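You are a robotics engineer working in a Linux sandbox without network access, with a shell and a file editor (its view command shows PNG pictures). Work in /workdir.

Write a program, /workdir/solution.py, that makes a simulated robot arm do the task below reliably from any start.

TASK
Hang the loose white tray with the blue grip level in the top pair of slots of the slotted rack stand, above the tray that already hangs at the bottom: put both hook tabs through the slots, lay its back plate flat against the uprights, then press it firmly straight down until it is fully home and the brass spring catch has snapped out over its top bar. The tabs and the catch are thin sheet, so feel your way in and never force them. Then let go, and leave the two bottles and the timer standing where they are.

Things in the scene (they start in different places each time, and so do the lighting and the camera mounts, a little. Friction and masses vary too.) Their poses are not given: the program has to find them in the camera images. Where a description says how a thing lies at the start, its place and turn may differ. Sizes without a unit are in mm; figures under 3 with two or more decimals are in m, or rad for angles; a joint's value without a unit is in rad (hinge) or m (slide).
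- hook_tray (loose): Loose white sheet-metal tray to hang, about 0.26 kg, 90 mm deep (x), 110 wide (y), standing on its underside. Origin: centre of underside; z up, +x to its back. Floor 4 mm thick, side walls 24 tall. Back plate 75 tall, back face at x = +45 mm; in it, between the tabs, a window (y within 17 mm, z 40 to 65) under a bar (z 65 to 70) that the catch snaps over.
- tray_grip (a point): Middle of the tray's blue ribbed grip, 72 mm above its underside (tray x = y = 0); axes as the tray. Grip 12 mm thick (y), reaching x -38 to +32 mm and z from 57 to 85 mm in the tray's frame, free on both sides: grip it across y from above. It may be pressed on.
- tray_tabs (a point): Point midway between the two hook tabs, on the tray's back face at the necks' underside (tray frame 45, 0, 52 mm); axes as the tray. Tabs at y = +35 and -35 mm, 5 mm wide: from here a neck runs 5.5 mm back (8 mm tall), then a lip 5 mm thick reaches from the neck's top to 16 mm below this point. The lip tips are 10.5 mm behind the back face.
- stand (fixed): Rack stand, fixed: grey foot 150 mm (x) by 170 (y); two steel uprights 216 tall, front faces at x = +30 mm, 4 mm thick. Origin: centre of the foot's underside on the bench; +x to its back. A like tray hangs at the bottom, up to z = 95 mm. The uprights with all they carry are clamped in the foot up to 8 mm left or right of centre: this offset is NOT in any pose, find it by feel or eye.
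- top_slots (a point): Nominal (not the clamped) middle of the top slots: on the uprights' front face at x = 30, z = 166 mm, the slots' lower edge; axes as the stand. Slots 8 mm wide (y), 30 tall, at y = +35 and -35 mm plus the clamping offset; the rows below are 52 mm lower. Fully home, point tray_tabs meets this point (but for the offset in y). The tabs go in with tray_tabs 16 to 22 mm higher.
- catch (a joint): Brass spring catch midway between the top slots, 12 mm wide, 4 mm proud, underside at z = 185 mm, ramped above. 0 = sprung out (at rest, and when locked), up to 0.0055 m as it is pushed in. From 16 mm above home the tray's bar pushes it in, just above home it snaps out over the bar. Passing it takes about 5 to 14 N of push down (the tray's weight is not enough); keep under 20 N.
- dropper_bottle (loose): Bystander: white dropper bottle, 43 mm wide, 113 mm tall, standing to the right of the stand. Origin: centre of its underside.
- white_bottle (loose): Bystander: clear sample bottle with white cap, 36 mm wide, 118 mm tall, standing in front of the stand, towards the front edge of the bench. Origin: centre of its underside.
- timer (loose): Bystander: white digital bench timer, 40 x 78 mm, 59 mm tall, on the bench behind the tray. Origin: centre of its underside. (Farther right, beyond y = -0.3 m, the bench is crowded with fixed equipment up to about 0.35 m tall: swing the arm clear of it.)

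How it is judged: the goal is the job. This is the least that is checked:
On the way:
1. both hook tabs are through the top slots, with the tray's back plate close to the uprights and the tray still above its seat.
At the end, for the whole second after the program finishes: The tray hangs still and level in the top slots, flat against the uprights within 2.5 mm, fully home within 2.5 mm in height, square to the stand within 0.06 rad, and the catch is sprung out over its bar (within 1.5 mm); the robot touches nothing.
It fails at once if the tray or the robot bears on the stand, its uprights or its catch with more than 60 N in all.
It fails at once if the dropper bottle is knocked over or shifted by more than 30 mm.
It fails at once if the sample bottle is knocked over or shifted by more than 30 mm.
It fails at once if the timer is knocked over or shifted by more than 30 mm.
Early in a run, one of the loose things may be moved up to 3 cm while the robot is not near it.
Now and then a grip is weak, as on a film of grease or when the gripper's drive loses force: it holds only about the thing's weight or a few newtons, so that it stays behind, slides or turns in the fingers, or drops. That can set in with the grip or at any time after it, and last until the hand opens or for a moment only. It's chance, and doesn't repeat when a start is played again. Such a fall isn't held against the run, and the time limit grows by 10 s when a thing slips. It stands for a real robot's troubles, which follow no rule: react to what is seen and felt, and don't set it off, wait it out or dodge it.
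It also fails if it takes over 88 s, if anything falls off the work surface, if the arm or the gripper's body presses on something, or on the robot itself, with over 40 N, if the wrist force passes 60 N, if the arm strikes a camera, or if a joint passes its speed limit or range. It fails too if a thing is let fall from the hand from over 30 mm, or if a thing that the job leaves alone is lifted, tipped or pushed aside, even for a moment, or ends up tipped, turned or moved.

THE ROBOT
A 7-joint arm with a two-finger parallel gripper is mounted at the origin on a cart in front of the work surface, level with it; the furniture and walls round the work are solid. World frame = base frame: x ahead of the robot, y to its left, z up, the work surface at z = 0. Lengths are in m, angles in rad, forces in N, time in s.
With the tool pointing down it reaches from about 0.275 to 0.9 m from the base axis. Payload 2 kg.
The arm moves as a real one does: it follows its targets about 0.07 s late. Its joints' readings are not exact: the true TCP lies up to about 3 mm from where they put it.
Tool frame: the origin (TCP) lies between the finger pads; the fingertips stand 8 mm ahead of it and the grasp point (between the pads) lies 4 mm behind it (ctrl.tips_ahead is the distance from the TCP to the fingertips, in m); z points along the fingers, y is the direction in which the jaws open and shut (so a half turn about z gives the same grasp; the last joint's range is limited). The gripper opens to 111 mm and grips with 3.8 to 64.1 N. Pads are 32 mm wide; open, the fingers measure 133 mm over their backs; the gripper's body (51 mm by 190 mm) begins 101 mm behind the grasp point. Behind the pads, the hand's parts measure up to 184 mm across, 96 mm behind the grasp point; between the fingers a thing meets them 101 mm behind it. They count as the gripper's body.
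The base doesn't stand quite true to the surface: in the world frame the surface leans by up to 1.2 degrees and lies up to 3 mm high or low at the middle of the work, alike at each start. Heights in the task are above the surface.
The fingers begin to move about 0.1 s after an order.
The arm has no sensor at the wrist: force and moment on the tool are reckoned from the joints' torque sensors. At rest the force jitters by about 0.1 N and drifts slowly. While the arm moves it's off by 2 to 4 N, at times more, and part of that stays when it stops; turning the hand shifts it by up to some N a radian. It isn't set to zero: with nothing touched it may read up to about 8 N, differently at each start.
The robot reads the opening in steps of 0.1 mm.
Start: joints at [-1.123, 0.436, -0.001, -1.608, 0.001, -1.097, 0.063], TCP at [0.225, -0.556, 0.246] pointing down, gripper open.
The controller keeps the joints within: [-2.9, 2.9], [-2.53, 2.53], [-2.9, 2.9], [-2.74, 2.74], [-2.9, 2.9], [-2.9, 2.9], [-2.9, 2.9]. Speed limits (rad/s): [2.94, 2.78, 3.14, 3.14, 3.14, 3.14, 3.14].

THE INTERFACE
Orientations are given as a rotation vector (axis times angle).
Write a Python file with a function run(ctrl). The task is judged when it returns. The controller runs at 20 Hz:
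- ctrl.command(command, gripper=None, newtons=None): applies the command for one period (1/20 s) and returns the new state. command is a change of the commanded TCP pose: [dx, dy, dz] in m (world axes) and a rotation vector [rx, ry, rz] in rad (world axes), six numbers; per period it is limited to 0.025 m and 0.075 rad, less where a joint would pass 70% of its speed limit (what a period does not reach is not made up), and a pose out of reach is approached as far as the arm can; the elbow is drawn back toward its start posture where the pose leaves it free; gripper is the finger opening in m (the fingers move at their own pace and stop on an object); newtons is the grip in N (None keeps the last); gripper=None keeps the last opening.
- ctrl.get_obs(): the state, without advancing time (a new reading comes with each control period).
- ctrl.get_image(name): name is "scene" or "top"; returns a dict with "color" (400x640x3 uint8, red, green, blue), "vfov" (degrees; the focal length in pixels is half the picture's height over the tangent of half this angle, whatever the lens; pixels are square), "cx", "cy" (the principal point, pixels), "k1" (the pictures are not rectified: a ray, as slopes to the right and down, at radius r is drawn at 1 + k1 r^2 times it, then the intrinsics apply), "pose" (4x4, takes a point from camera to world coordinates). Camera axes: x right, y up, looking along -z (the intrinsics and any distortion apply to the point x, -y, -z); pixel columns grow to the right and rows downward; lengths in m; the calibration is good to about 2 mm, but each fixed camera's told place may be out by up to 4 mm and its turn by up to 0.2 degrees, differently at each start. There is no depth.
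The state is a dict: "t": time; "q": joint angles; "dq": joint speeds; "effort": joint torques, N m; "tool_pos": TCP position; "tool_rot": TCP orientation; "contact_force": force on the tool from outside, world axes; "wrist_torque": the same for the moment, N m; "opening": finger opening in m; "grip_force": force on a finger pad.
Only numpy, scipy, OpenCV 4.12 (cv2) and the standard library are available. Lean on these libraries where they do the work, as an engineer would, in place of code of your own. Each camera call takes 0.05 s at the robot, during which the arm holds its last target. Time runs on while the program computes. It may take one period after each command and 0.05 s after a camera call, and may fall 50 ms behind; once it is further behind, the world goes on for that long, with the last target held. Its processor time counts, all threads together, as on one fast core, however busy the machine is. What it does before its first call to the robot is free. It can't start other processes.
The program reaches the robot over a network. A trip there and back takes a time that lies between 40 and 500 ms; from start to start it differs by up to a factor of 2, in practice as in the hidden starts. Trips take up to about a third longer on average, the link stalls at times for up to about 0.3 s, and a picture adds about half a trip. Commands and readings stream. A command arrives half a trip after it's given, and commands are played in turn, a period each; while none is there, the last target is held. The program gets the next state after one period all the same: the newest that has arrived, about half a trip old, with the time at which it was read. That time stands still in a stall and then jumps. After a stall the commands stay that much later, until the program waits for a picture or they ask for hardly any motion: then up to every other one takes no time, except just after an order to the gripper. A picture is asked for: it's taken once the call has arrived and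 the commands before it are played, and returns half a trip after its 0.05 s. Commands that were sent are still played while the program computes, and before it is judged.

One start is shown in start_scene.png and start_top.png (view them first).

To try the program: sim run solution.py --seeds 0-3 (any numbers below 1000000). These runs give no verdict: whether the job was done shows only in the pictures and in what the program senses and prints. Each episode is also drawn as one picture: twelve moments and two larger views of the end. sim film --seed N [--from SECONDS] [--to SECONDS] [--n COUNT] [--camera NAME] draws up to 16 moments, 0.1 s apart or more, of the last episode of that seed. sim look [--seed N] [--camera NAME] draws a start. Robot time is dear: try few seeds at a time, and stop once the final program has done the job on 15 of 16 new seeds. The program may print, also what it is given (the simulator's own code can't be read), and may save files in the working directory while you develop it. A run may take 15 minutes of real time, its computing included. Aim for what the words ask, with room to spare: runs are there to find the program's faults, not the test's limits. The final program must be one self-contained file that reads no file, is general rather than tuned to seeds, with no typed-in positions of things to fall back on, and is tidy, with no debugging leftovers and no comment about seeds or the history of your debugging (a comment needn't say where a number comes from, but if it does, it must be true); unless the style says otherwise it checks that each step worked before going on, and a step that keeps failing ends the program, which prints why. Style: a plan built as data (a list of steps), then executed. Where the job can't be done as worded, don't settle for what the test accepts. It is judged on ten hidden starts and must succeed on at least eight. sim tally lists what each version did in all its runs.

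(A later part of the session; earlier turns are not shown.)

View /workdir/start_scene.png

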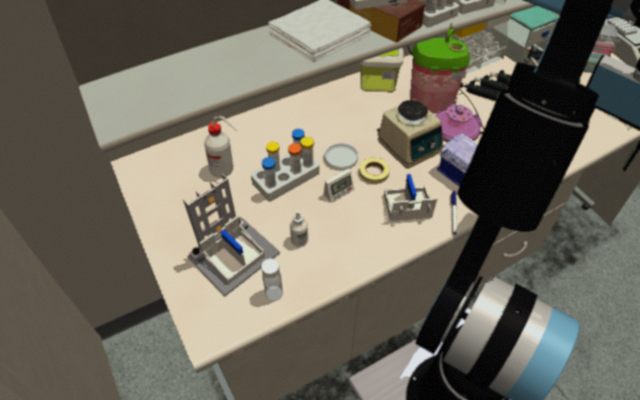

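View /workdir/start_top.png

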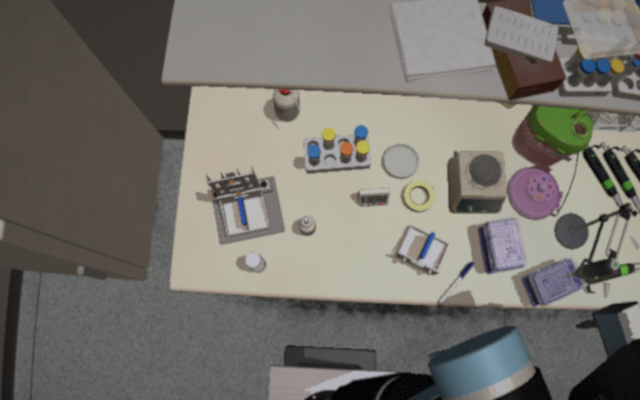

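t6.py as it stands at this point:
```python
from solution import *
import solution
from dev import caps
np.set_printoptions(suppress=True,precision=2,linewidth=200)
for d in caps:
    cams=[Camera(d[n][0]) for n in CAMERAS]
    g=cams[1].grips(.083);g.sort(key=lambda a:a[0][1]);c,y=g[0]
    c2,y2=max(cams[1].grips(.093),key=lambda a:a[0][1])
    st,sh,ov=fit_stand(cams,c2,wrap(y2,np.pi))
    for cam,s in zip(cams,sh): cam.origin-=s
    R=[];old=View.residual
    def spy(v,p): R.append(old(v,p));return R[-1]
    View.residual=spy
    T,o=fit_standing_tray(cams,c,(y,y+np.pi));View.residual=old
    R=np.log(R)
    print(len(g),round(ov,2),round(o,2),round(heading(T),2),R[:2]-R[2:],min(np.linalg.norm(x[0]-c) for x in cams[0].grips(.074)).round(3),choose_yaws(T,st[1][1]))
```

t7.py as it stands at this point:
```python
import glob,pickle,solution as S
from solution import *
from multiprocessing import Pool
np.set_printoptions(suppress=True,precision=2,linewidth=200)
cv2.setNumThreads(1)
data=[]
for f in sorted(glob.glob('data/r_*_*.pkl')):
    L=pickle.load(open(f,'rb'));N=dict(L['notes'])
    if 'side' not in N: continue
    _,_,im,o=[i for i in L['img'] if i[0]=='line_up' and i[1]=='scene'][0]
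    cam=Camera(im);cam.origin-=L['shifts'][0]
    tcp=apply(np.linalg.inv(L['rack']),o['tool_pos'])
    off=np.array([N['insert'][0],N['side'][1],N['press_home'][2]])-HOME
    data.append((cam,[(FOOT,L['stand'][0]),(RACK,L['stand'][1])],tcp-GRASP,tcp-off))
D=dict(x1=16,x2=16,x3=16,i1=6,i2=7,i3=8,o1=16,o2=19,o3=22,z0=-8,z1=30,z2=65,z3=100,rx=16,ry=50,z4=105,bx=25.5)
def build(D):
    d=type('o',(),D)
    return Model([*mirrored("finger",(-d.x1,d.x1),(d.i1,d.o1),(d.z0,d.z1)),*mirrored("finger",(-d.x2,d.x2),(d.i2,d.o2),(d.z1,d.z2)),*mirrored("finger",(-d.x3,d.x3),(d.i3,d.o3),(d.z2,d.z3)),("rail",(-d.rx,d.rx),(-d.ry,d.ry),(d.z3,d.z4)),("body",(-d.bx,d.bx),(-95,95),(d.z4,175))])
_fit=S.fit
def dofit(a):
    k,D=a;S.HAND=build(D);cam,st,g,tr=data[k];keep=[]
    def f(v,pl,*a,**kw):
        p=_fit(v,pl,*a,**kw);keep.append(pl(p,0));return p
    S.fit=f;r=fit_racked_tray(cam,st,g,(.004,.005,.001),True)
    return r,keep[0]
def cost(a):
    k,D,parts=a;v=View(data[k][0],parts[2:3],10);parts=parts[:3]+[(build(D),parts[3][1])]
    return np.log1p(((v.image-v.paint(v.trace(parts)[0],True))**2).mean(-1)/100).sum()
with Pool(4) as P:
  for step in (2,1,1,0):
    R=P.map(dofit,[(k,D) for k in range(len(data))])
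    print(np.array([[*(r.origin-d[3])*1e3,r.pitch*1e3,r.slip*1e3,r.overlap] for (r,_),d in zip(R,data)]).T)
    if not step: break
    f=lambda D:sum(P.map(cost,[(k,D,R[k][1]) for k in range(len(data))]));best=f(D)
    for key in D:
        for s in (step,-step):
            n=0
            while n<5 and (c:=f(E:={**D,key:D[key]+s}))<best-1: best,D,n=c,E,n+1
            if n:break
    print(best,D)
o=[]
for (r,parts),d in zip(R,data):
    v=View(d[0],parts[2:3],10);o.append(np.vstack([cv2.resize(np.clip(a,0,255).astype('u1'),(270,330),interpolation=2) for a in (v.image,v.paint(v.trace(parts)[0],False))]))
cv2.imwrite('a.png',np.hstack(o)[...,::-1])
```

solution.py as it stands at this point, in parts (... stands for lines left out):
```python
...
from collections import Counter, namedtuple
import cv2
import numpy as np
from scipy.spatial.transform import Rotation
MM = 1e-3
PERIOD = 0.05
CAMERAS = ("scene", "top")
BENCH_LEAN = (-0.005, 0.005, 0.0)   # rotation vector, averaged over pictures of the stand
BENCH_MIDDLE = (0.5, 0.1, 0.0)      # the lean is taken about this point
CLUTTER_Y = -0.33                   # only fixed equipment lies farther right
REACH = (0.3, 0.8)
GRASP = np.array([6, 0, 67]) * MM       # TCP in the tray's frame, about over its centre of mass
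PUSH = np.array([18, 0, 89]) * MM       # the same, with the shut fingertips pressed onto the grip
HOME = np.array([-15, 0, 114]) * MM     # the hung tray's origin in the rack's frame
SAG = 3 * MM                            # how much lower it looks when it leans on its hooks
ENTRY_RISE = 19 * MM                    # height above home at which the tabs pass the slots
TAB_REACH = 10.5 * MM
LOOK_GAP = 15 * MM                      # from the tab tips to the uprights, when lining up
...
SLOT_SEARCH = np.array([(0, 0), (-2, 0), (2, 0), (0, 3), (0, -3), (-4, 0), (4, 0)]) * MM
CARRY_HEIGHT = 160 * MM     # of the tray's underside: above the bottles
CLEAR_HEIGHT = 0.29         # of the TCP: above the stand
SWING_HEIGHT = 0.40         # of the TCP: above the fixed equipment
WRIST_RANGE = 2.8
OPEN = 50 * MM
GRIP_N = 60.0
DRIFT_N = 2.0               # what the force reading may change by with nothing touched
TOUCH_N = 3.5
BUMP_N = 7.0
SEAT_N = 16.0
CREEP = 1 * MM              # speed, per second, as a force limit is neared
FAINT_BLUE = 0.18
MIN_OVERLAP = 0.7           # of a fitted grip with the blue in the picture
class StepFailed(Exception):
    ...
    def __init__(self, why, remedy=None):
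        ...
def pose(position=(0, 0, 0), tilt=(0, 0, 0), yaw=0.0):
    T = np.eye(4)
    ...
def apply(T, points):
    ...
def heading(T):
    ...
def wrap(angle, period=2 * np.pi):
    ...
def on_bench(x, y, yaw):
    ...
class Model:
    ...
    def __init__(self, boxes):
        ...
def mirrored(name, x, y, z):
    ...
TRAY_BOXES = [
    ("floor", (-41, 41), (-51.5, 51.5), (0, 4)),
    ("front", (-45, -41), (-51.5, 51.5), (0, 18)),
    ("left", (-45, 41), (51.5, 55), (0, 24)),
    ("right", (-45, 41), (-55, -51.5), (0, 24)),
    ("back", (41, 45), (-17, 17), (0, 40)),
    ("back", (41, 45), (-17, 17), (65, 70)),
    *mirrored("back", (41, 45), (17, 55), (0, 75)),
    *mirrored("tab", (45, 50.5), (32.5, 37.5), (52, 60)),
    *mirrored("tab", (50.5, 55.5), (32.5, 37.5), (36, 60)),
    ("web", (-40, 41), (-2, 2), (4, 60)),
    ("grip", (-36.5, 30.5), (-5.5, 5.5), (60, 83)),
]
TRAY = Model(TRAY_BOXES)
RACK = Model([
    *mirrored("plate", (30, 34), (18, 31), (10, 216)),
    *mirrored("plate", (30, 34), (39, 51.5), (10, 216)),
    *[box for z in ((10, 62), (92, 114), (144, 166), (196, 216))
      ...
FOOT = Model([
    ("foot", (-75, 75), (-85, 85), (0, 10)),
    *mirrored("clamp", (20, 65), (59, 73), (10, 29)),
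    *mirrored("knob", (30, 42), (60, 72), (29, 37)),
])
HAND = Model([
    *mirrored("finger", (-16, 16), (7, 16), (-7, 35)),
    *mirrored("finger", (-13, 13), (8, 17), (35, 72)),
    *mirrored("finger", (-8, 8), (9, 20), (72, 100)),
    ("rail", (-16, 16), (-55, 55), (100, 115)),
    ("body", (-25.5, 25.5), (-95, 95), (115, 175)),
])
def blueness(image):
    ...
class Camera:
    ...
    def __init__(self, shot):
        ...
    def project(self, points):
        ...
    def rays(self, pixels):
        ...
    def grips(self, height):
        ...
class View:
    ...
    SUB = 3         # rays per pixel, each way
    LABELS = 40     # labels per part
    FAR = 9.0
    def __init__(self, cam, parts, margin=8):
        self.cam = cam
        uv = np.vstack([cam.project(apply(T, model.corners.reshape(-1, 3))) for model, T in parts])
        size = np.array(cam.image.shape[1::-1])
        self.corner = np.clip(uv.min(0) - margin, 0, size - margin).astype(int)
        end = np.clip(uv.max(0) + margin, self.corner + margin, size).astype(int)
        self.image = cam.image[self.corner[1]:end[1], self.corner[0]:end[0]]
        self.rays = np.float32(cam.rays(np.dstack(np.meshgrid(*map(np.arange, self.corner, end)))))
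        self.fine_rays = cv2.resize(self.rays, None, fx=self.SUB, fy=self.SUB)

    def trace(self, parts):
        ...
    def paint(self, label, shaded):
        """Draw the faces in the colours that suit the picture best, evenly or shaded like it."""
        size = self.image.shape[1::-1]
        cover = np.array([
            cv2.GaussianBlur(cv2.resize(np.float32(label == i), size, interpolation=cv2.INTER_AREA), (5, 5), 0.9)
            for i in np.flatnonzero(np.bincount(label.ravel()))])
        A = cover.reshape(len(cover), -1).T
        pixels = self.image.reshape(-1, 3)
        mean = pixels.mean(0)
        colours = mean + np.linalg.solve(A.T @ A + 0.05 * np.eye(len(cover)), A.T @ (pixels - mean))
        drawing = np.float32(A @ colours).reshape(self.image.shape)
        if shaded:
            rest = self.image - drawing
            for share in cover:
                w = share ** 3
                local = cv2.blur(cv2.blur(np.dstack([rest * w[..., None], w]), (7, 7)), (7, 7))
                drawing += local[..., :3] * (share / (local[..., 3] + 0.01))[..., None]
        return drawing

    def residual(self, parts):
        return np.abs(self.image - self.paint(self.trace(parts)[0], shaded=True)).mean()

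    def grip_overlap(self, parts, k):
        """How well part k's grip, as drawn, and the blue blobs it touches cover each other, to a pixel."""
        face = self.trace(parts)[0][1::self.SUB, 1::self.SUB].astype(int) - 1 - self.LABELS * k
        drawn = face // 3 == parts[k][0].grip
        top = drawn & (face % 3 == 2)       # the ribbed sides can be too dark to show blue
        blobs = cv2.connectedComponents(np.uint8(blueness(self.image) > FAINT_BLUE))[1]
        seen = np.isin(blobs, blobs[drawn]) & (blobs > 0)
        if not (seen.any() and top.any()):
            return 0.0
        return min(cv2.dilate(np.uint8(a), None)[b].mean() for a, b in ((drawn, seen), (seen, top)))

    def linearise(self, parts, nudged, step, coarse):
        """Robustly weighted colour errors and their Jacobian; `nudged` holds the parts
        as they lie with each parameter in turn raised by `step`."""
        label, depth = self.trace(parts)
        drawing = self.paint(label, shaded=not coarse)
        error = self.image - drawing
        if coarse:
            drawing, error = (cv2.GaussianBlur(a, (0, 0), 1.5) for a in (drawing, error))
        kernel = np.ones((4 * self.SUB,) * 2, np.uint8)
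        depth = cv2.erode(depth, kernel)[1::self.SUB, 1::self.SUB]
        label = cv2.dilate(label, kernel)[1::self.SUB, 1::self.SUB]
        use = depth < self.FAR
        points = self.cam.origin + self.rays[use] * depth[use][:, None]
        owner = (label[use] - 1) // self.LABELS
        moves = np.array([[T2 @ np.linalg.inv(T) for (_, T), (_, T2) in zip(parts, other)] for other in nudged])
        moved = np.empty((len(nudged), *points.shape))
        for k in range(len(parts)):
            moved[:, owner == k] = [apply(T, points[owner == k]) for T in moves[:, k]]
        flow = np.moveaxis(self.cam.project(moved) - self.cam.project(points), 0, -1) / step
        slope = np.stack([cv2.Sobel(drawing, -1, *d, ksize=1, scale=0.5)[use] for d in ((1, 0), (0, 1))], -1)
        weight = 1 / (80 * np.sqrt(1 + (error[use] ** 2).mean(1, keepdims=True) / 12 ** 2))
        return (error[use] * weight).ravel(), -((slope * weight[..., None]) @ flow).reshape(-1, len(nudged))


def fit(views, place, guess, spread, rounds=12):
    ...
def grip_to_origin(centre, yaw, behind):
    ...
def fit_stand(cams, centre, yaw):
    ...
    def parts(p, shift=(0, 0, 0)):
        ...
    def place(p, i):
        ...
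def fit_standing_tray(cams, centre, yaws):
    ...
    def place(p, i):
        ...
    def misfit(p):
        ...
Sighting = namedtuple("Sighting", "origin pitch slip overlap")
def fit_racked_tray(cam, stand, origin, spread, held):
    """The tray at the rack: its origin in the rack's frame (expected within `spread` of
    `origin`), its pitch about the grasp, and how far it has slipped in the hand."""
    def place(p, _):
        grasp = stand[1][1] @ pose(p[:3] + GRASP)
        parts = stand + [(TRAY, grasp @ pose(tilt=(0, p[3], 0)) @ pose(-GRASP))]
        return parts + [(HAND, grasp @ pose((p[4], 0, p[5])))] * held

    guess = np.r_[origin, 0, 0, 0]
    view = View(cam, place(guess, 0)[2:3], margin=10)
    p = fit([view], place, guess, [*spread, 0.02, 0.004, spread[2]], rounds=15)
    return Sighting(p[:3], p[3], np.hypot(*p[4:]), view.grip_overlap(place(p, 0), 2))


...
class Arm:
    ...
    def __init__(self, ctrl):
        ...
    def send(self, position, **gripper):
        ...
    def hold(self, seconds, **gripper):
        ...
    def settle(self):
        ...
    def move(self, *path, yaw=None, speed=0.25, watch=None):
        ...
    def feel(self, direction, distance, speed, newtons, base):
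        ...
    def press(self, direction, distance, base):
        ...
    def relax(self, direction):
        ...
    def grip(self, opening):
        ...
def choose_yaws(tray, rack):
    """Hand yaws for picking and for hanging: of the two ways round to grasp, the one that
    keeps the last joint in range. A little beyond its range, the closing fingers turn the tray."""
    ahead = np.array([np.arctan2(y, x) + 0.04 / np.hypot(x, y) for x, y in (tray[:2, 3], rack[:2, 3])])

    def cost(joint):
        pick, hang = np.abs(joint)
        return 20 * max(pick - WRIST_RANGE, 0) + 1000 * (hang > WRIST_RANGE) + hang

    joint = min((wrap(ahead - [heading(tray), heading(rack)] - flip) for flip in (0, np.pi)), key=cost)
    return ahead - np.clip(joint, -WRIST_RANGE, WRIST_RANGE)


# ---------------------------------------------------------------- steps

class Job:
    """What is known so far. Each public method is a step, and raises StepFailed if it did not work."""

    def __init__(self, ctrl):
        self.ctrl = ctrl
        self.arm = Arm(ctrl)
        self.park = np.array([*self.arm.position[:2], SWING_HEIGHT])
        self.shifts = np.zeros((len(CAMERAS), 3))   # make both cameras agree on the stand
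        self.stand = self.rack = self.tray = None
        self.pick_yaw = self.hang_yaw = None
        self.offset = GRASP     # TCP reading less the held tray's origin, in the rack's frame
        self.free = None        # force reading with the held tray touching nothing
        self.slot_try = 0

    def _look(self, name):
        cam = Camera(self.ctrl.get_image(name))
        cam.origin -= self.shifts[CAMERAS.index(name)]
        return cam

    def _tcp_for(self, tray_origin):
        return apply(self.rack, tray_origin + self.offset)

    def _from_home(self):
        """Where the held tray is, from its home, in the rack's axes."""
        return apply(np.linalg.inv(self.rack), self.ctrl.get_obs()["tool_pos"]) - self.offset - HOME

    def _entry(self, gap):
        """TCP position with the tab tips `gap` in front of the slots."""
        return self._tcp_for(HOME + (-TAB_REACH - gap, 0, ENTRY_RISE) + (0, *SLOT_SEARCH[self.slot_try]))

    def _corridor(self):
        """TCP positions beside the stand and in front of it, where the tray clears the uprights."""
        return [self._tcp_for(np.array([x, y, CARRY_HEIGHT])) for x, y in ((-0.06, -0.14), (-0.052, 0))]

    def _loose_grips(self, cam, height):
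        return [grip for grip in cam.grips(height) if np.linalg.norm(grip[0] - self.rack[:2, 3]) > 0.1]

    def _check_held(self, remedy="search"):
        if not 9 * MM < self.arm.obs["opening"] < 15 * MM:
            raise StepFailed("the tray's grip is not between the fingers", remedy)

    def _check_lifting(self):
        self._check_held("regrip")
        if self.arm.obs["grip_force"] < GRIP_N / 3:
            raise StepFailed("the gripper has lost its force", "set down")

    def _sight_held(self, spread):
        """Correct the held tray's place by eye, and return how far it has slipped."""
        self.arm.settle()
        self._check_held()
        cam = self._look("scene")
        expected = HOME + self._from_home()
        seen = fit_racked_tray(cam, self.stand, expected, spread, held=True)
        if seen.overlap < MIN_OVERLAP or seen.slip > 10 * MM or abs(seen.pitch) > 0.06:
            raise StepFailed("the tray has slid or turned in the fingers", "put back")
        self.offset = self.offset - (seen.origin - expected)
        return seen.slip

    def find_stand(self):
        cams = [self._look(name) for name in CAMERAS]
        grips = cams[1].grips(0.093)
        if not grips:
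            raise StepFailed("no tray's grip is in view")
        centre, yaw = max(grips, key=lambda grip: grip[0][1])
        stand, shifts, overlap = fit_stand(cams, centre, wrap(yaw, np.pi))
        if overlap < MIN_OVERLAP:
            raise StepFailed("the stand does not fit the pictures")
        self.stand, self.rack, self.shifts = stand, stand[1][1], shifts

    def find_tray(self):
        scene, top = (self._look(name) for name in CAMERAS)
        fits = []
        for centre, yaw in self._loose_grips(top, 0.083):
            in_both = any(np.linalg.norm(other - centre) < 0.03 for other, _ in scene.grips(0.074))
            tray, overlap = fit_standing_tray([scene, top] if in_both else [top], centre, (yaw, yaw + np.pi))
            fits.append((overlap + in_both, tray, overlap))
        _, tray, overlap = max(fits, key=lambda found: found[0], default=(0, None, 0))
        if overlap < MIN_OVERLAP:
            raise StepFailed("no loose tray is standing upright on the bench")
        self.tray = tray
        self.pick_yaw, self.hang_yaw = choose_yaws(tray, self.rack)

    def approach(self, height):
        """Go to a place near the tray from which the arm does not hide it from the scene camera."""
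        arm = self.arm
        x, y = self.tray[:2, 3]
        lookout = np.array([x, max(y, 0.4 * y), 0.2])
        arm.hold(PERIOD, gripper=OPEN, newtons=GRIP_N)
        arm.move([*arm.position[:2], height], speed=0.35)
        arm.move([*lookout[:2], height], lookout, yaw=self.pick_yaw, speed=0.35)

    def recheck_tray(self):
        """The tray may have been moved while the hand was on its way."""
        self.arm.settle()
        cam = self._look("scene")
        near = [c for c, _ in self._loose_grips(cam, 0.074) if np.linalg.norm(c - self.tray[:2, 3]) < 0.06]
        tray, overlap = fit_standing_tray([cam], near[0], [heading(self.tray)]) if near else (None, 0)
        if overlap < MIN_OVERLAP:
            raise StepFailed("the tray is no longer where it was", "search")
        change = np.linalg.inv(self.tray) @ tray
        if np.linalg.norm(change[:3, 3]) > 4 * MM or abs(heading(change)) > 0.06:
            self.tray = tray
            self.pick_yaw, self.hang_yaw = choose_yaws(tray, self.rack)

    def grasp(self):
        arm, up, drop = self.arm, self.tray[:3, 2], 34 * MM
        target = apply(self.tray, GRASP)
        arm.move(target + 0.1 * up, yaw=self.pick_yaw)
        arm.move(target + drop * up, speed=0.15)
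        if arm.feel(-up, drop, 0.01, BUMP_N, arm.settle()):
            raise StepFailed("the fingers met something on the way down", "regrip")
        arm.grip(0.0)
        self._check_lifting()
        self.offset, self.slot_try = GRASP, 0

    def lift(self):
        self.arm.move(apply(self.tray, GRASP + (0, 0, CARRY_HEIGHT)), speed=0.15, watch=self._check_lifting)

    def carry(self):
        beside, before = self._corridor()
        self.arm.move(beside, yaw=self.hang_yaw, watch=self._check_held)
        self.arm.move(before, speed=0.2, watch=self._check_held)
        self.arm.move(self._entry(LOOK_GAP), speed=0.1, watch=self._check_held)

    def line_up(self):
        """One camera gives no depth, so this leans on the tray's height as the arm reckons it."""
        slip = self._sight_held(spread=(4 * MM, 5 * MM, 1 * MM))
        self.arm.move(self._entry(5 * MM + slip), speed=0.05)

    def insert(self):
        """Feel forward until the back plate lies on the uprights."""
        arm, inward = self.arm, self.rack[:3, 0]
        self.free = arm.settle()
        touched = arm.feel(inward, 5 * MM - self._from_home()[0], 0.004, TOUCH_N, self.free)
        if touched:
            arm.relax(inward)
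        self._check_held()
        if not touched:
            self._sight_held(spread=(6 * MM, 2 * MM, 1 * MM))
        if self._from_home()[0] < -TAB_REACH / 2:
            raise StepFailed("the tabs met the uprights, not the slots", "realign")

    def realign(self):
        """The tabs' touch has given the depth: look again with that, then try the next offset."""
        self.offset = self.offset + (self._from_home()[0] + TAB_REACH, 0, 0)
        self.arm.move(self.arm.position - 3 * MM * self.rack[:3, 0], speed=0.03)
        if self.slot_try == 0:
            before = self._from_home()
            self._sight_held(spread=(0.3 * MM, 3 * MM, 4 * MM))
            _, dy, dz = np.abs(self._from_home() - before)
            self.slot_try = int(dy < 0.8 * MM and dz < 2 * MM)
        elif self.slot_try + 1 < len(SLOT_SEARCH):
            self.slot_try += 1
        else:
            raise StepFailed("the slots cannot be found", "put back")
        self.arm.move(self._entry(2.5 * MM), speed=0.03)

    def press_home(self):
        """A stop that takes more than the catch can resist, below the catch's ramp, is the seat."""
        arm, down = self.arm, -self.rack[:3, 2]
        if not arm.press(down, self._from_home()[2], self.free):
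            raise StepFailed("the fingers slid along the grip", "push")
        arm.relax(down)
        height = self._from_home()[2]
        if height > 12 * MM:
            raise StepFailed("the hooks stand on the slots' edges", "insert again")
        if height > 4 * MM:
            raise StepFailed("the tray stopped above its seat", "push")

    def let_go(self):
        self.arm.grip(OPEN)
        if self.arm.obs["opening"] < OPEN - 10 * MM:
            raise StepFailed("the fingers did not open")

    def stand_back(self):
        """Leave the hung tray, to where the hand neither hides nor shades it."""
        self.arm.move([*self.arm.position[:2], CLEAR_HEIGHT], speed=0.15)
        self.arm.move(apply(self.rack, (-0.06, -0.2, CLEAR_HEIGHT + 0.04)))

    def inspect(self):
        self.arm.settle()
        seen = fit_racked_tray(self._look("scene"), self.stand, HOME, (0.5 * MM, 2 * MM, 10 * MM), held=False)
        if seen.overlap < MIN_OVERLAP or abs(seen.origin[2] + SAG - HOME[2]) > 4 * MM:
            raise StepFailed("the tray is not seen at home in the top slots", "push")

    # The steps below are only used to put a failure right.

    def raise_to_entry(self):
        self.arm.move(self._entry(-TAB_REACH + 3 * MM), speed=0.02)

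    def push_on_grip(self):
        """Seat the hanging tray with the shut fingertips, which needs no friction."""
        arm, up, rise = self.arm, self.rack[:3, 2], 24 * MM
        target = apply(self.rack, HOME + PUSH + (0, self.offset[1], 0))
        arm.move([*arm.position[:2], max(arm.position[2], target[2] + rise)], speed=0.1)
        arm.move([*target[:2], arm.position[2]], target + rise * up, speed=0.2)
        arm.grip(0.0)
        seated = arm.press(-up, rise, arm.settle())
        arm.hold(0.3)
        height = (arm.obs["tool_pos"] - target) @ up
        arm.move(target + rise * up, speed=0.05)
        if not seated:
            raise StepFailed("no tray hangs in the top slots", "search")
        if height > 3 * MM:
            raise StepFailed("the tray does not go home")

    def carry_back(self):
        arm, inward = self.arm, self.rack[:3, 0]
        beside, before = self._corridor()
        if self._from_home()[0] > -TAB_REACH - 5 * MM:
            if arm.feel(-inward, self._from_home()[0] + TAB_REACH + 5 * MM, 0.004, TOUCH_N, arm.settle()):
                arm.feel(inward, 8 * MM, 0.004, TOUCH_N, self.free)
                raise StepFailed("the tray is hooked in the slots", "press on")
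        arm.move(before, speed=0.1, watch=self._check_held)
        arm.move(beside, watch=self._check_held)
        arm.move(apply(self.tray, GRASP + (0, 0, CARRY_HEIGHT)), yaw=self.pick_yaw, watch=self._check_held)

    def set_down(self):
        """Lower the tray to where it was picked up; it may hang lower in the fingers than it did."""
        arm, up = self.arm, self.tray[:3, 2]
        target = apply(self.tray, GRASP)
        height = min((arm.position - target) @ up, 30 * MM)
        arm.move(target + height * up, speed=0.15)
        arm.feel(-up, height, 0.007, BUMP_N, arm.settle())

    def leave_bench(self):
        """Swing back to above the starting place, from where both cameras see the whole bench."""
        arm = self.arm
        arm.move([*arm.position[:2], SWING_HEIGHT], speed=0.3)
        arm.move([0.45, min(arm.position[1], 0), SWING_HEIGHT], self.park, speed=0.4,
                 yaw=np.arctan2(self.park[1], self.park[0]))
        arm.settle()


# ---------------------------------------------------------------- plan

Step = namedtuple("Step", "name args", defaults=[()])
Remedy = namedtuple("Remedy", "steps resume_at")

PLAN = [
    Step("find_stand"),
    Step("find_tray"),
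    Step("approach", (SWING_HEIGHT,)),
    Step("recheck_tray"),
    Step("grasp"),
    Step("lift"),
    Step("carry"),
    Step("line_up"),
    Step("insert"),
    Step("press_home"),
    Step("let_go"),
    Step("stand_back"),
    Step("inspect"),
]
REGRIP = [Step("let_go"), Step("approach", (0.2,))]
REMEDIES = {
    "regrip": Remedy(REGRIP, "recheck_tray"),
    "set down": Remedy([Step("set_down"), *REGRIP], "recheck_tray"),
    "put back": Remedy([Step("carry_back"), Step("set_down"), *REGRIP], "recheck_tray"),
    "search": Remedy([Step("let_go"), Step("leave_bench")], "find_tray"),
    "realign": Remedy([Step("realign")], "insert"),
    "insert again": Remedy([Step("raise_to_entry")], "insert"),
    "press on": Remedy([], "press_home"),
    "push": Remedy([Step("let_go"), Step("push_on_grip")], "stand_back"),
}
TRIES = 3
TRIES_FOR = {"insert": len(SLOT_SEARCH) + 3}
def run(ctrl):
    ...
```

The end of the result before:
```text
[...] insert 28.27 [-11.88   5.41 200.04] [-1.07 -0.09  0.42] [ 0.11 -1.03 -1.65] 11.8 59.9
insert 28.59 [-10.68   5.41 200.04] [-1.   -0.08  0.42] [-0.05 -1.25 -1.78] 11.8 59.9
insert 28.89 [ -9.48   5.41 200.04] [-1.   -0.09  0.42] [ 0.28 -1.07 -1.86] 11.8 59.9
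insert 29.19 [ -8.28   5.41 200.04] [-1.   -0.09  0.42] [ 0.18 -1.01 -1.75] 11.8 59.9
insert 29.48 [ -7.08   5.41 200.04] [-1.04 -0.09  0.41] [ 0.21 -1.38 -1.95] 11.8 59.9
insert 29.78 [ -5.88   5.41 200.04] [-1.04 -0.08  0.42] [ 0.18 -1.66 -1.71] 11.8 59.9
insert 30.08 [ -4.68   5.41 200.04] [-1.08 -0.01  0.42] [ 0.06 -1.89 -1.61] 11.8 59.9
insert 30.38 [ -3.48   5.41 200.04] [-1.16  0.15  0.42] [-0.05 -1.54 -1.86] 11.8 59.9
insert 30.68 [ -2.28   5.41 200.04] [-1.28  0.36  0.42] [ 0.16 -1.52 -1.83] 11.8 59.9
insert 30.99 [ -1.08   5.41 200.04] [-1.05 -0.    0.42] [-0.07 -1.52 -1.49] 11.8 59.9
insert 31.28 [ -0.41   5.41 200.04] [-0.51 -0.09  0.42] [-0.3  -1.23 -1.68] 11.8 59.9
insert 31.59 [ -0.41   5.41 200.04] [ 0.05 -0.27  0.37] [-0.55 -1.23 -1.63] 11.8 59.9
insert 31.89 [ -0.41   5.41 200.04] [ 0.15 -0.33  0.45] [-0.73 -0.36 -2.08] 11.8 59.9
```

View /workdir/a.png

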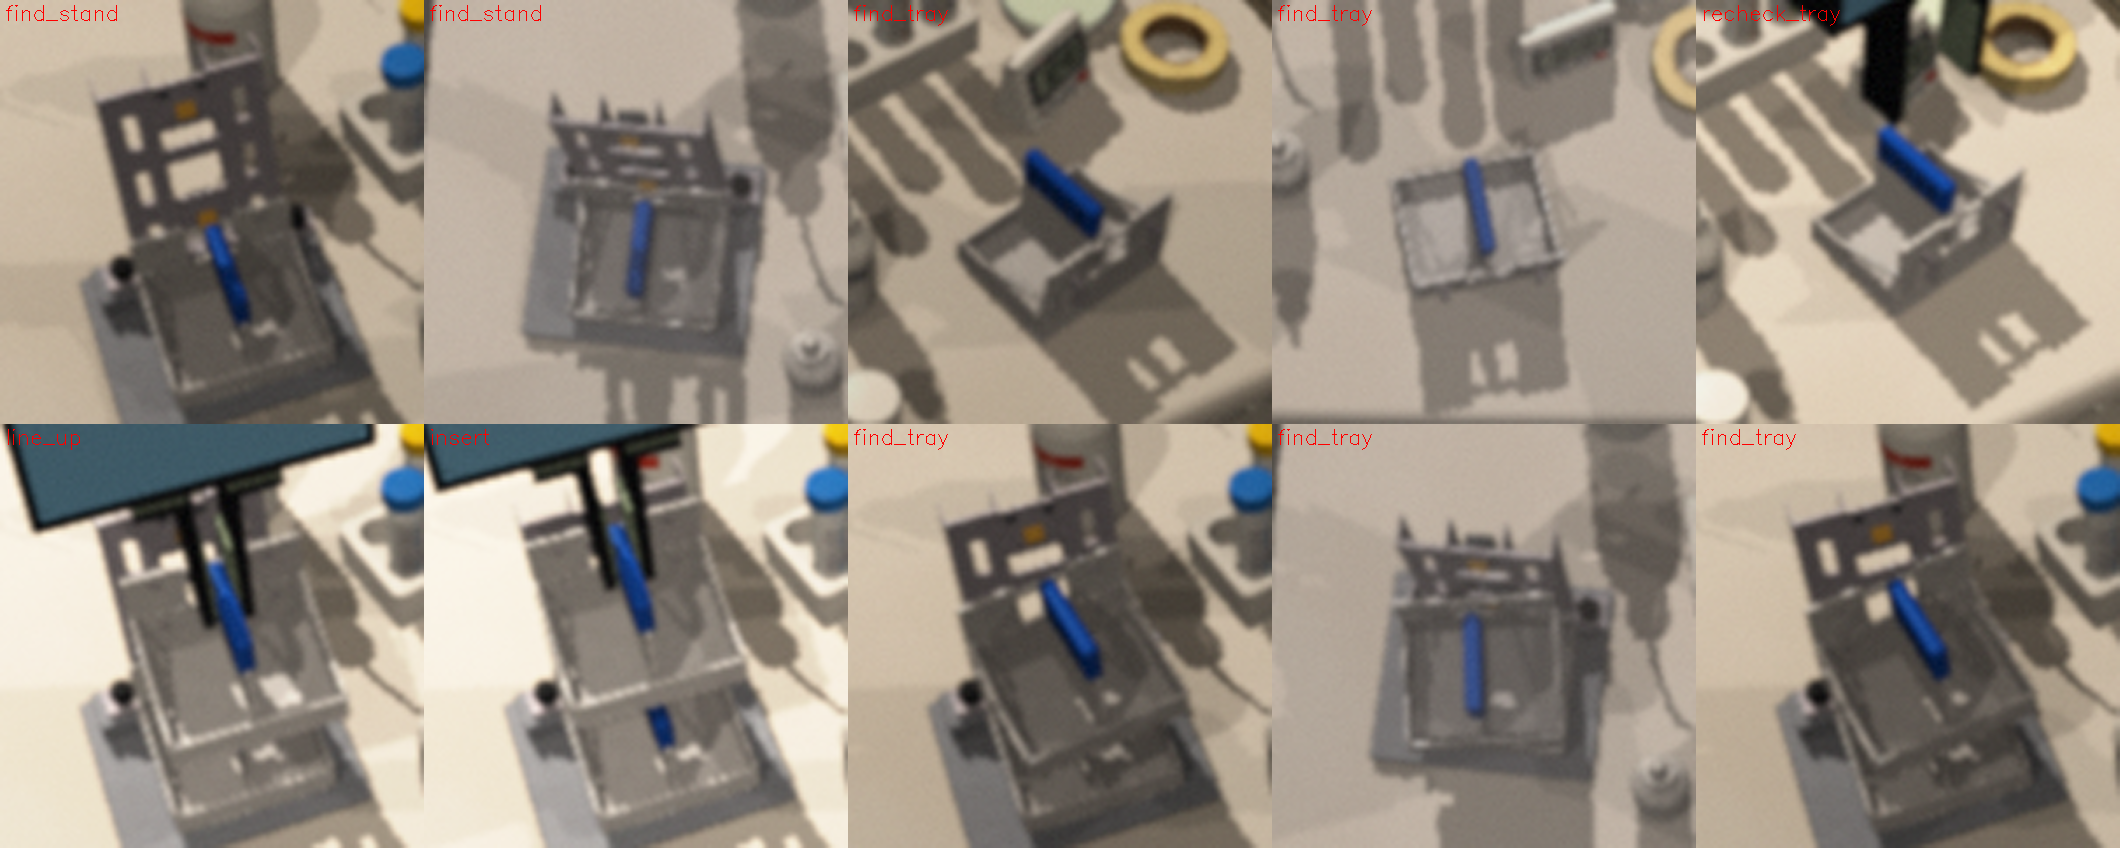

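```bash
cd /workdir; cat > t8.py <<'E'
import pickle,sys,solution as S
from solution import *
np.set_printoptions(suppress=True,precision=3,linewidth=200)
L=pickle.load(open(sys.argv[1],'rb'));o=[]
_fit=S.fit
def f(vs,pl,*a,**kw):
    p=_fit(vs,pl,*a,**kw);print(p*1e3)
    for i,v in enumerate(vs):
        l=v.trace(pl(p,i))[0];im=cv2.resize(v.image,None,fx=3,fy=3,interpolation=2)*1.3;e=im.copy();e[cv2.morphologyEx(l,cv2.MORPH_GRADIENT,np.ones((2,2)))>0]=(255,0,0)
        o.append(np.vstack([cv2.resize(np.clip(a,0,255).astype('u1'),(480,600),interpolation=2) for a in (im,e)]))
    return p
S.fit=f
cams=[Camera(i[2]) for i in L['img'][:2]]
c,y=max(cams[1].grips(.093),key=lambda a:a[0][1]);print(c,y)
st,sh,ov=fit_stand(cams,c,wrap(y,np.pi))
for tag,n,im,ob in L['img']:
    if tag in('line_up','insert'):
        cam=Camera(im);cam.origin-=sh[0]
        print(fit_racked_tray(cam,st,apply(np.linalg.inv(st[1][1]),ob['tool_pos'])-GRASP,(.004,.005,.001),True))
cv2.imwrite('a.png',np.hstack(o)[...,::-1])
E
python3 t8.py data/r_1799221318_12557.pkl
```

View /workdir/a.png

```text
[0.574 0.243] 3.0912975687237956
[590.943 249.092 -82.01   -7.681  -0.637  -0.474  -3.8     0.595   0.617   1.111]
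[-43.914  -5.467 133.461  -4.721  -1.195   0.097]
Sighting(origin=array([-0.044, -0.005,  0.133]), pitch=np.float64(-0.004720659636371139), slip=np.float64(0.0011986866470702516), overlap=np.float64(0.8682170542635659))
[ -8.84   -0.985 133.338  -4.608  -0.448  -0.294]
Sighting(origin=array([-0.009, -0.001,  0.133]), pitch=np.float64(-0.004607538277979907), slip=np.float64(0.0005356551023646), overlap=np.float64(0.9016393442622951))
```

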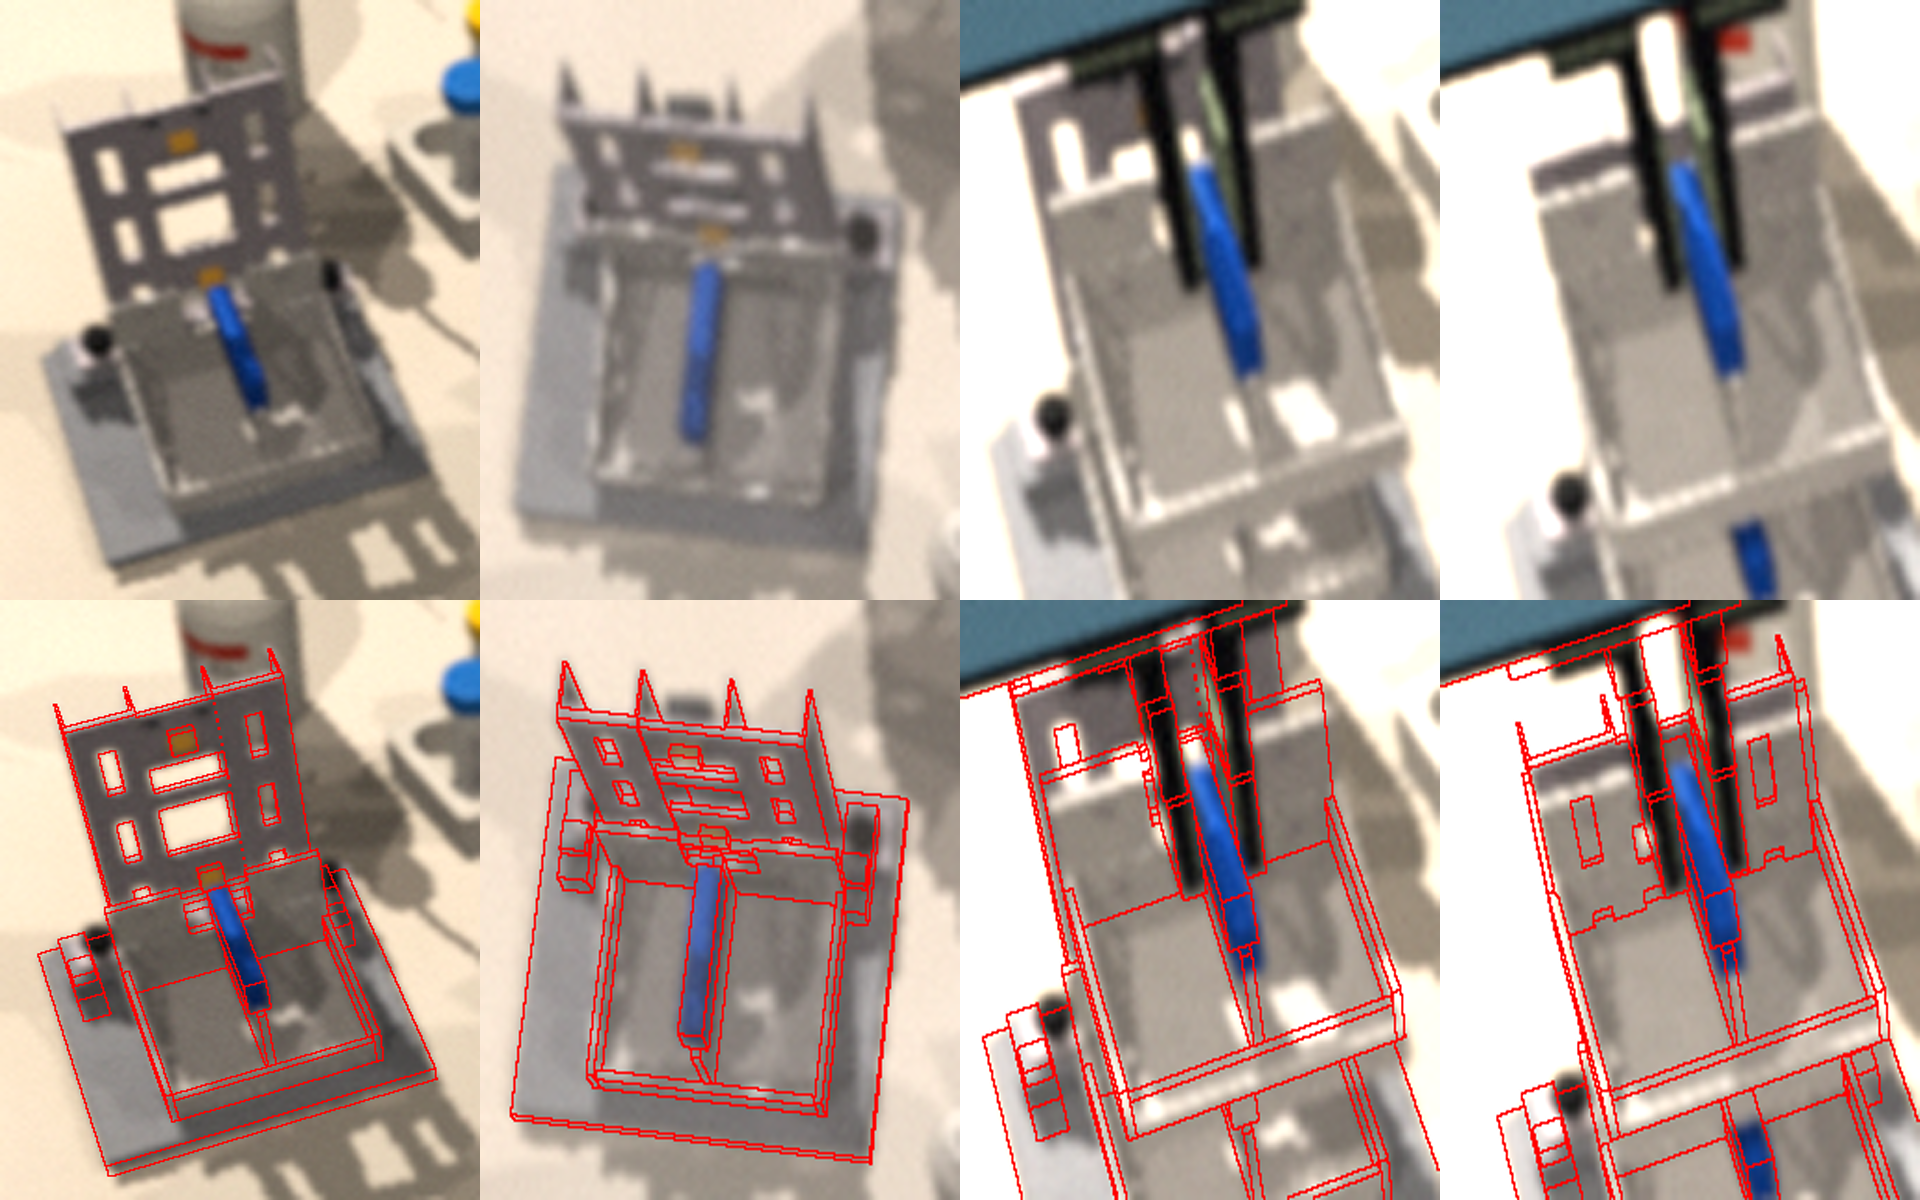

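```bash
cd /workdir; cp solution.py old.py; python3 - <<'E'
s=open('solution.py').read()
def rep(a,b,new):
    global s
    i=s.index(a);j=s.index(b,i) if b else len(s)
    s=s[:i]+new+s[j:]
def sub(a,b):
    global s
    assert s.count(a)==1,a
    s=s.replace(a,b)
sub('''        self.image = cam.image[self.corner[1]:end[1], self.corner[0]:end[0]]
''','''        window = cam.image[self.corner[1]:end[1], self.corner[0]:end[0]]
        self.blue = blueness(window)
        self.image = np.dstack([window, 250 * np.maximum(self.blue, 0)])    # shadows barely touch this channel
''')
sub('self.image.reshape(-1, 3)','self.image.reshape(len(A), -1)')
sub('local[..., :3] * (share / (local[..., 3] + 0.01))','local[..., :-1] * (share / (local[..., -1] + 0.01))')
rep('    def grip_overlap','    def linearise','''    def grip_masks(self, parts, k):
        """The pixels where part k's grip is drawn, and those of its top face."""
        face = self.trace(parts)[0][1::self.SUB, 1::self.SUB].astype(int) - 1 - self.LABELS * k
        drawn = face // 3 == parts[k][0].grip
        return drawn, drawn & (face % 3 == 2)

    def grip_shift(self, parts, k, reach=8):
        """The shift, in pixels, that lays part k's grip best on the blue in the picture."""
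        drawn = np.float32(self.grip_masks(parts, k)[0])[reach:-reach, reach:-reach]
        match = cv2.matchTemplate(np.clip(self.blue, 0, 2 * FAINT_BLUE), drawn, cv2.TM_CCORR)
        return np.subtract(cv2.minMaxLoc(match)[3], reach)

    def grip_overlap(self, parts, k):
        """How well part k's grip and the blue blobs it touches cover each other, to a pixel.
        Only its top has to show blue: the ribbed sides can be too dark."""
        drawn, top = self.grip_masks(parts, k)
        blobs = cv2.connectedComponents(np.uint8(self.blue > FAINT_BLUE))[1]
        seen = np.isin(blobs, blobs[drawn]) & (blobs > 0)
        if not (seen.any() and top.any()):
            return 0.0
        return min(cv2.dilate(np.uint8(a), None)[b].mean() for a, b in ((drawn, seen), (seen, top)))

''')
rep('    def place(p, _):','# ----','''    rack = stand[1][1]

    def place(p, _=0):
        grasp = rack @ pose(p[:3] + GRASP)
        parts = stand + [(TRAY, grasp @ pose(tilt=(0, p[3], 0)) @ pose(-GRASP))]
        return parts + [(HAND, grasp @ pose((p[4], 0, p[5])))] * held

    guess = np.r_[origin, 0, 0, 0]
    view = View(cam, place(guess)[2:3], margin=12)

    # Start from where the blue is, moving sideways and along the less certain of x and z.
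    axis, hand_axis = (0, 4) if spread[0] > spread[2] else (2, 5)
    along, sideways = np.eye(6)[axis] - np.eye(6)[hand_axis], np.eye(6)[1]
    pixels = [cam.project(apply(rack, origin + GRASP + MM * d[:3])) for d in (0 * along, along, sideways)]
    a, b = np.linalg.solve((pixels[1:] - pixels[0]).T, view.grip_shift(place(guess), 2))
    starts = [guess + MM * ((a + extra) * along + b * sideways) for extra in (-4, 0, 4)]
    p = min((fit([view], place, start, [*spread, 0.02, 0.005, spread[2]], rounds=10) for start in starts),
            key=lambda p: view.residual(place(p)))
    return Sighting(p[:3], p[3], np.hypot(*p[4:]), view.grip_overlap(place(p), 2))


''')
open('solution.py','w').write(s)
E
cat > t9.py <<'E'
import glob,pickle,time,sys,importlib
S=importlib.import_module(sys.argv[1]);globals().update(vars(S))
from multiprocessing import Pool
np.set_printoptions(suppress=True,precision=1,linewidth=200,floatmode='fixed')
cv2.setNumThreads(1)
def one(f):
    L=pickle.load(open(f,'rb'));N=dict(L['notes'])
    I=[i for i in L['img'] if i[0]=='line_up' and i[1]=='scene']
    if not I: return ''
    cams=[Camera(i[2]) for i in L['img'][:2]]
    c,y=max(cams[1].grips(.093),key=lambda a:a[0][1]);st,sh,ov=fit_stand(cams,c,wrap(y,np.pi))
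    _,_,im,o=I[0]
    cam=Camera(im);cam.origin-=sh[0];inv=np.linalg.inv(st[1][1]);cv=lambda p:apply(inv@L['rack'],p)
    tcp=apply(inv,o['tool_pos'])
    off=np.array([cv(N['insert'])[0],cv(N.get('side',N['insert']))[1],cv(N['press_home'])[2]])-HOME
    out=f[-11:-4]+(' S' if 'side' in N else '  ');t=time.process_time();R=[]
    for d in ((0,0,0),(8,3,0),(-8,-3,0)):
        R.append(fit_racked_tray(cam,st,tcp-GRASP+np.array(d)*MM,(.004,.005,.001),True))
    r=R[0];out+=f' {(r.origin-tcp+off)*1e3} dx {(r.origin-tcp+GRASP)[0]*1e3:.1f} pitch {r.pitch:.3f} slip {r.slip*1e3:.1f} ov {r.overlap:.2f} | '+' '.join(str((q.origin-r.origin)[:2]*1e3) for q in R[1:])+f' {(time.process_time()-t)/3:.2f}s'
    for tag,_,im,o in L['img']:
        if tag=='inspect':
            cam=Camera(im);cam.origin-=sh[0];r=fit_racked_tray(cam,st,HOME,(.0005,.002,.01),False);out+=f' insp {(r.origin-HOME)[2]*1e3:.1f} {r.overlap:.2f}';break
    return out
with Pool(4) as P: print('\n'.join(P.map(one,sorted(glob.glob('data/r_*_*.pkl')))))
E
sed -i 's/^S=importlib.*/S=importlib.import_module(sys.argv[1]);globals().update({k:v for k,v in vars(S).items() if k[0]!="_"})/' t9.py
export OPENBLAS_NUM_THREADS=1; python3 t9.py old; python3 t9.py solution; python3 t6.py
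```

```text
9_10354 S [-1.2  0.3  0.9] dx 1.4 pitch 0.000 slip 2.6 ov 1.00 | [ 0.4 -0.1] [-6.1  0.2] 0.48s insp -3.2 1.00
19_1626 S [-1.2  0.5 -7.3] dx 4.0 pitch -0.010 slip 1.0 ov 0.99 | [ 0.3 -0.0] [-4.6  0.1] 0.45s insp -3.6 1.00
9_16676 S [-3.0 -0.3  1.7] dx 2.6 pitch 0.007 slip 1.5 ov 0.99 | [3.4 0.1] [-6.3  0.9] 0.55s insp -4.4 1.00
9_48165 S [-0.1  1.1  0.5] dx 3.3 pitch 0.014 slip 1.5 ov 1.00 | [0.5 0.1] [-0.6 -0.1] 0.38s insp -2.5 1.00
65_9891 S [-0.6  0.4 -0.3] dx 3.2 pitch 0.005 slip 2.8 ov 1.00 | [ 0.5 -0.0] [-1.1 -0.0] 0.39s insp -2.9 1.00
2_14598 S [-0.9 -0.4  1.3] dx 2.9 pitch 0.014 slip 2.3 ov 0.99 | [0.6 0.6] [-1.8 -0.0] 0.51s insp -2.8 1.00
7_15998 S [-0.7  0.3  1.4] dx 1.3 pitch 0.003 slip 0.6 ov 0.97 | [11.5 -0.3] [-0.9  0.0] 0.39s insp -3.4 1.00
8_18114   [-1.1 -0.2  0.3] dx 3.0 pitch 0.013 slip 1.2 ov 0.99 | [1.7 0.1] [-2.7 -0.0] 0.45s insp -3.0 1.00
8_25666   [-0.5 -0.3 -0.3] dx -1.6 pitch -0.013 slip 1.9 ov 0.99 | [11.2 -0.1] [-0.3  0.0] 0.42s insp -3.7 1.00
8_25873   [ 1.4 -0.3 -0.2] dx -3.3 pitch 0.004 slip 2.1 ov 1.00 | [7.8 0.1] [-0.5  0.0] 0.37s insp -2.0 1.00
08_3574   [-1.5 -0.2  0.2] dx 0.8 pitch -0.009 slip 1.1 ov 0.89 | [ 6.9 -0.4] [-2.3  0.0] 0.49s insp -3.9 1.00
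0_22126   [-0.2 -0.2 -0.0] dx -3.7 pitch 0.003 slip 2.9 ov 0.89 | [ 4.2 -0.2] [-3.3  0.4] 0.55s insp -3.6 1.00
940_625   [ 0.3 -0.3 -0.1] dx -1.8 pitch 0.008 slip 2.1 ov 1.00 | [ 0.4 -0.0] [-0.4  0.0] 0.35s insp -2.6 1.00
1_23141   [ 0.1 -0.2 -0.7] dx -4.8 pitch 0.017 slip 6.9 ov 1.00 | [ 0.7 -0.0] [-0.7  0.0] 0.41s insp -2.9 1.00
6_37671   [-0.2 -0.3  0.4] dx 0.6 pitch 0.012 slip 0.4 ov 0.99 | [ 0.5 -0.1] [-0.6  0.4] 0.49s insp -2.5 1.00
5_36344   [-2.2  3.4  6.1] dx -7.0 pitch 0.009 slip 8.9 ov 0.82 | [7.9 1.4] [-1.7 -2.3] 0.48s insp -3.1 1.00
7_29942   [-0.3 -0.2 -0.3] dx 0.7 pitch 0.015 slip 2.9 ov 1.00 | [0.6 0.2] [-1.0 -0.4] 0.38s insp -2.8 1.00
4_10367   [-0.2 -0.1 -0.1] dx 1.1 pitch -0.002 slip 1.9 ov 0.90 | [0.6 0.1] [-4.4  0.1] 0.45s insp -2.7 1.00
9_40035   [-0.9  1.8  0.1] dx 1.1 pitch -0.002 slip 3.9 ov 1.00 | [8.0 0.1] [-3.9 -0.1] 0.38s insp -2.8 1.00
60_3884   [ 1.5 -0.2 -5.4] dx -7.3 pitch 0.010 slip 5.9 ov 1.00 | [12.6  0.1] [-0.4 -0.5] 0.50s insp -2.6 1.00
8_12557   [ 5.1 -0.2 -6.4] dx -3.4 pitch -0.005 slip 1.2 ov 0.87 | [6.0 0.7] [-10.8   0.1] 0.43s
9_10354 S [-0.6  0.2  0.5] dx 2.0 pitch 0.006 slip 2.0 ov 1.00 | [-0.2 -0.0] [-0.3  0.1] 1.20s insp -3.3 1.00
19_1626 S [-1.0  0.4 -7.5] dx 4.3 pitch -0.007 slip 0.7 ov 0.99 | [ 0.0 -0.0] [0.2 0.1] 1.16s insp -3.7 1.00
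9_16676 S [-2.0 -0.4  1.6] dx 3.5 pitch 0.004 slip 2.2 ov 0.99 | [ 0.0 -0.0] [0.1 0.6] 1.33s insp -4.6 1.00
9_48165 S [-0.0  1.2  0.5] dx 3.4 pitch 0.015 slip 1.8 ov 1.00 | [0.7 0.0] [ 0.2 -0.0] 0.90s insp -2.6 1.00
65_9891 S [-0.7  0.5 -0.2] dx 3.1 pitch 0.007 slip 3.0 ov 1.00 | [ 0.3 -0.0] [ 0.1 -0.0] 0.96s insp -2.9 1.00
2_14598 S [-0.2 -0.4  1.0] dx 3.5 pitch 0.020 slip 3.0 ov 0.99 | [-0.0 -0.1] [-0.1  0.2] 1.23s insp -3.1 1.00
7_15998 S [-1.4  0.3  1.7] dx 0.6 pitch 0.002 slip 1.8 ov 0.98 | [ 0.3 -0.1] [0.6 0.0] 0.94s insp -3.6 1.00
8_18114   [ 0.6 -0.3  0.1] dx 4.6 pitch 0.012 slip 3.0 ov 0.99 | [-0.6 -0.2] [-0.1  0.0] 1.03s insp -3.1 1.00
8_25666   [-0.9 -0.4 -0.1] dx -2.0 pitch -0.015 slip 4.8 ov 1.00 | [ 0.5 -0.1] [0.4 0.1] 1.08s insp -3.7 1.00
8_25873   [ 0.9 -1.0  0.2] dx -3.7 pitch 0.005 slip 0.6 ov 1.00 | [ 0.3 -0.1] [0.3 0.2] 0.93s insp -2.0 1.00
08_3574   [-1.9 -0.4  0.3] dx 0.4 pitch -0.010 slip 0.7 ov 0.89 | [ 0.2 -0.1] [0.1 0.3] 1.23s insp -4.1 1.00
0_22126   [-0.3 -0.2  0.0] dx -3.9 pitch 0.002 slip 3.3 ov 0.89 | [0.7 0.0] [0.6 0.5] 1.40s insp -3.8 1.00
940_625   [ 0.5 -0.5 -0.3] dx -1.4 pitch 0.011 slip 2.0 ov 1.00 | [-0.6 -0.0] [-0.5  0.0] 0.87s insp -2.6 1.00
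1_23141   [-0.5 -0.2 -0.5] dx -5.2 pitch 0.017 slip 7.8 ov 1.00 | [-0.7  0.0] [-0.5  0.0] 0.99s insp -2.9 1.00
6_37671   [-0.5 -0.5  0.7] dx 0.4 pitch 0.015 slip 0.8 ov 0.99 | [ 0.4 -0.2] [0.4 0.6] 1.15s insp -2.5 1.00
5_36344   [-3.9  0.6  6.3] dx -8.6 pitch -0.004 slip 8.0 ov 0.92 | [-0.6  0.3] [0.3 0.5] 1.17s insp -4.4 1.00
7_29942   [ 0.3 -0.1 -0.6] dx 1.3 pitch 0.023 slip 1.7 ov 1.00 | [0.2 0.1] [-0.7 -0.0] 0.96s insp -2.7 1.00
4_10367   [ 0.1 -0.3 -0.3] dx 1.5 pitch 0.000 slip 1.8 ov 0.91 | [-0.2 -0.0] [0.2 0.2] 1.10s insp -2.8 1.00
9_40035   [-1.2  1.9  0.3] dx 0.8 pitch -0.004 slip 4.4 ov 1.00 | [ 0.2 -0.0] [ 0.4 -0.2] 0.95s insp -2.9 1.00
60_3884   [ 1.3 -0.3 -5.3] dx -7.4 pitch 0.008 slip 6.3 ov 1.00 | [ 0.1 -0.2] [-0.9  0.3] 1.26s insp -2.7 1.00
8_12557   [-5.8 -0.8 -6.8] dx -14.1 pitch 0.005 slip 10.7 ov 1.00 | [-0.2 -0.3] [-0.1  0.2] 1.02s
2 1.0 1.0 1.91 [-0.36 -0.2 ] 0.003 [1.91 0.05]
2 1.0 0.94 1.91 [-0.43 -0.05] 0.002 [ 1.91 -0.29]
2 1.0 1.0 -1.32 [0.41 0.3 ] 0.003 [-1.32  0.27]
2 1.0 1.0 -0.39 [0.32 0.24] 0.005 [-0.39 -0.25]
2 1.0 1.0 0.27 [0.6  0.22] 0.008 [ 0.27 -0.25]
2 1.0 1.0 0.67 [0.23 0.12] 0.008 [ 0.67 -0.13]
2 1.0 1.0 0.07 [0.32 0.37] 0.004 [0.07 0.16]
2 1.0 1.0 2.8 [-0.52 -0.43] 0.002 [ 2.8  -0.07]
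2 1.0 1.0 0.35 [0.53 0.46] 0.01 [0.35 0.17]
2 1.0 1.0 1.24 [-0.46 -0.22] 0.002 [ 1.24 -0.16]
2 1.0 0.99 -0.92 [0.51 0.3 ] 0.002 [-0.92 -0.22]
2 1.0 1.0 1.28 [-0.12 -0.05] 0.002 [ 1.28 -0.28]
2 1.0 1.0 2.75 [-0.47 -0.47] 0.01 [ 2.75 -0.2 ]
2 1.0 1.0 0.76 [0.35 0.18] 0.002 [ 0.76 -0.14]
2 1.0 0.99 1.85 [-0.29 -0.1 ] 0.001 [1.85 0.21]
2 1.0 1.0 -1.73 [0.69 0.48] 0.003 [-1.73 -0.28]
```

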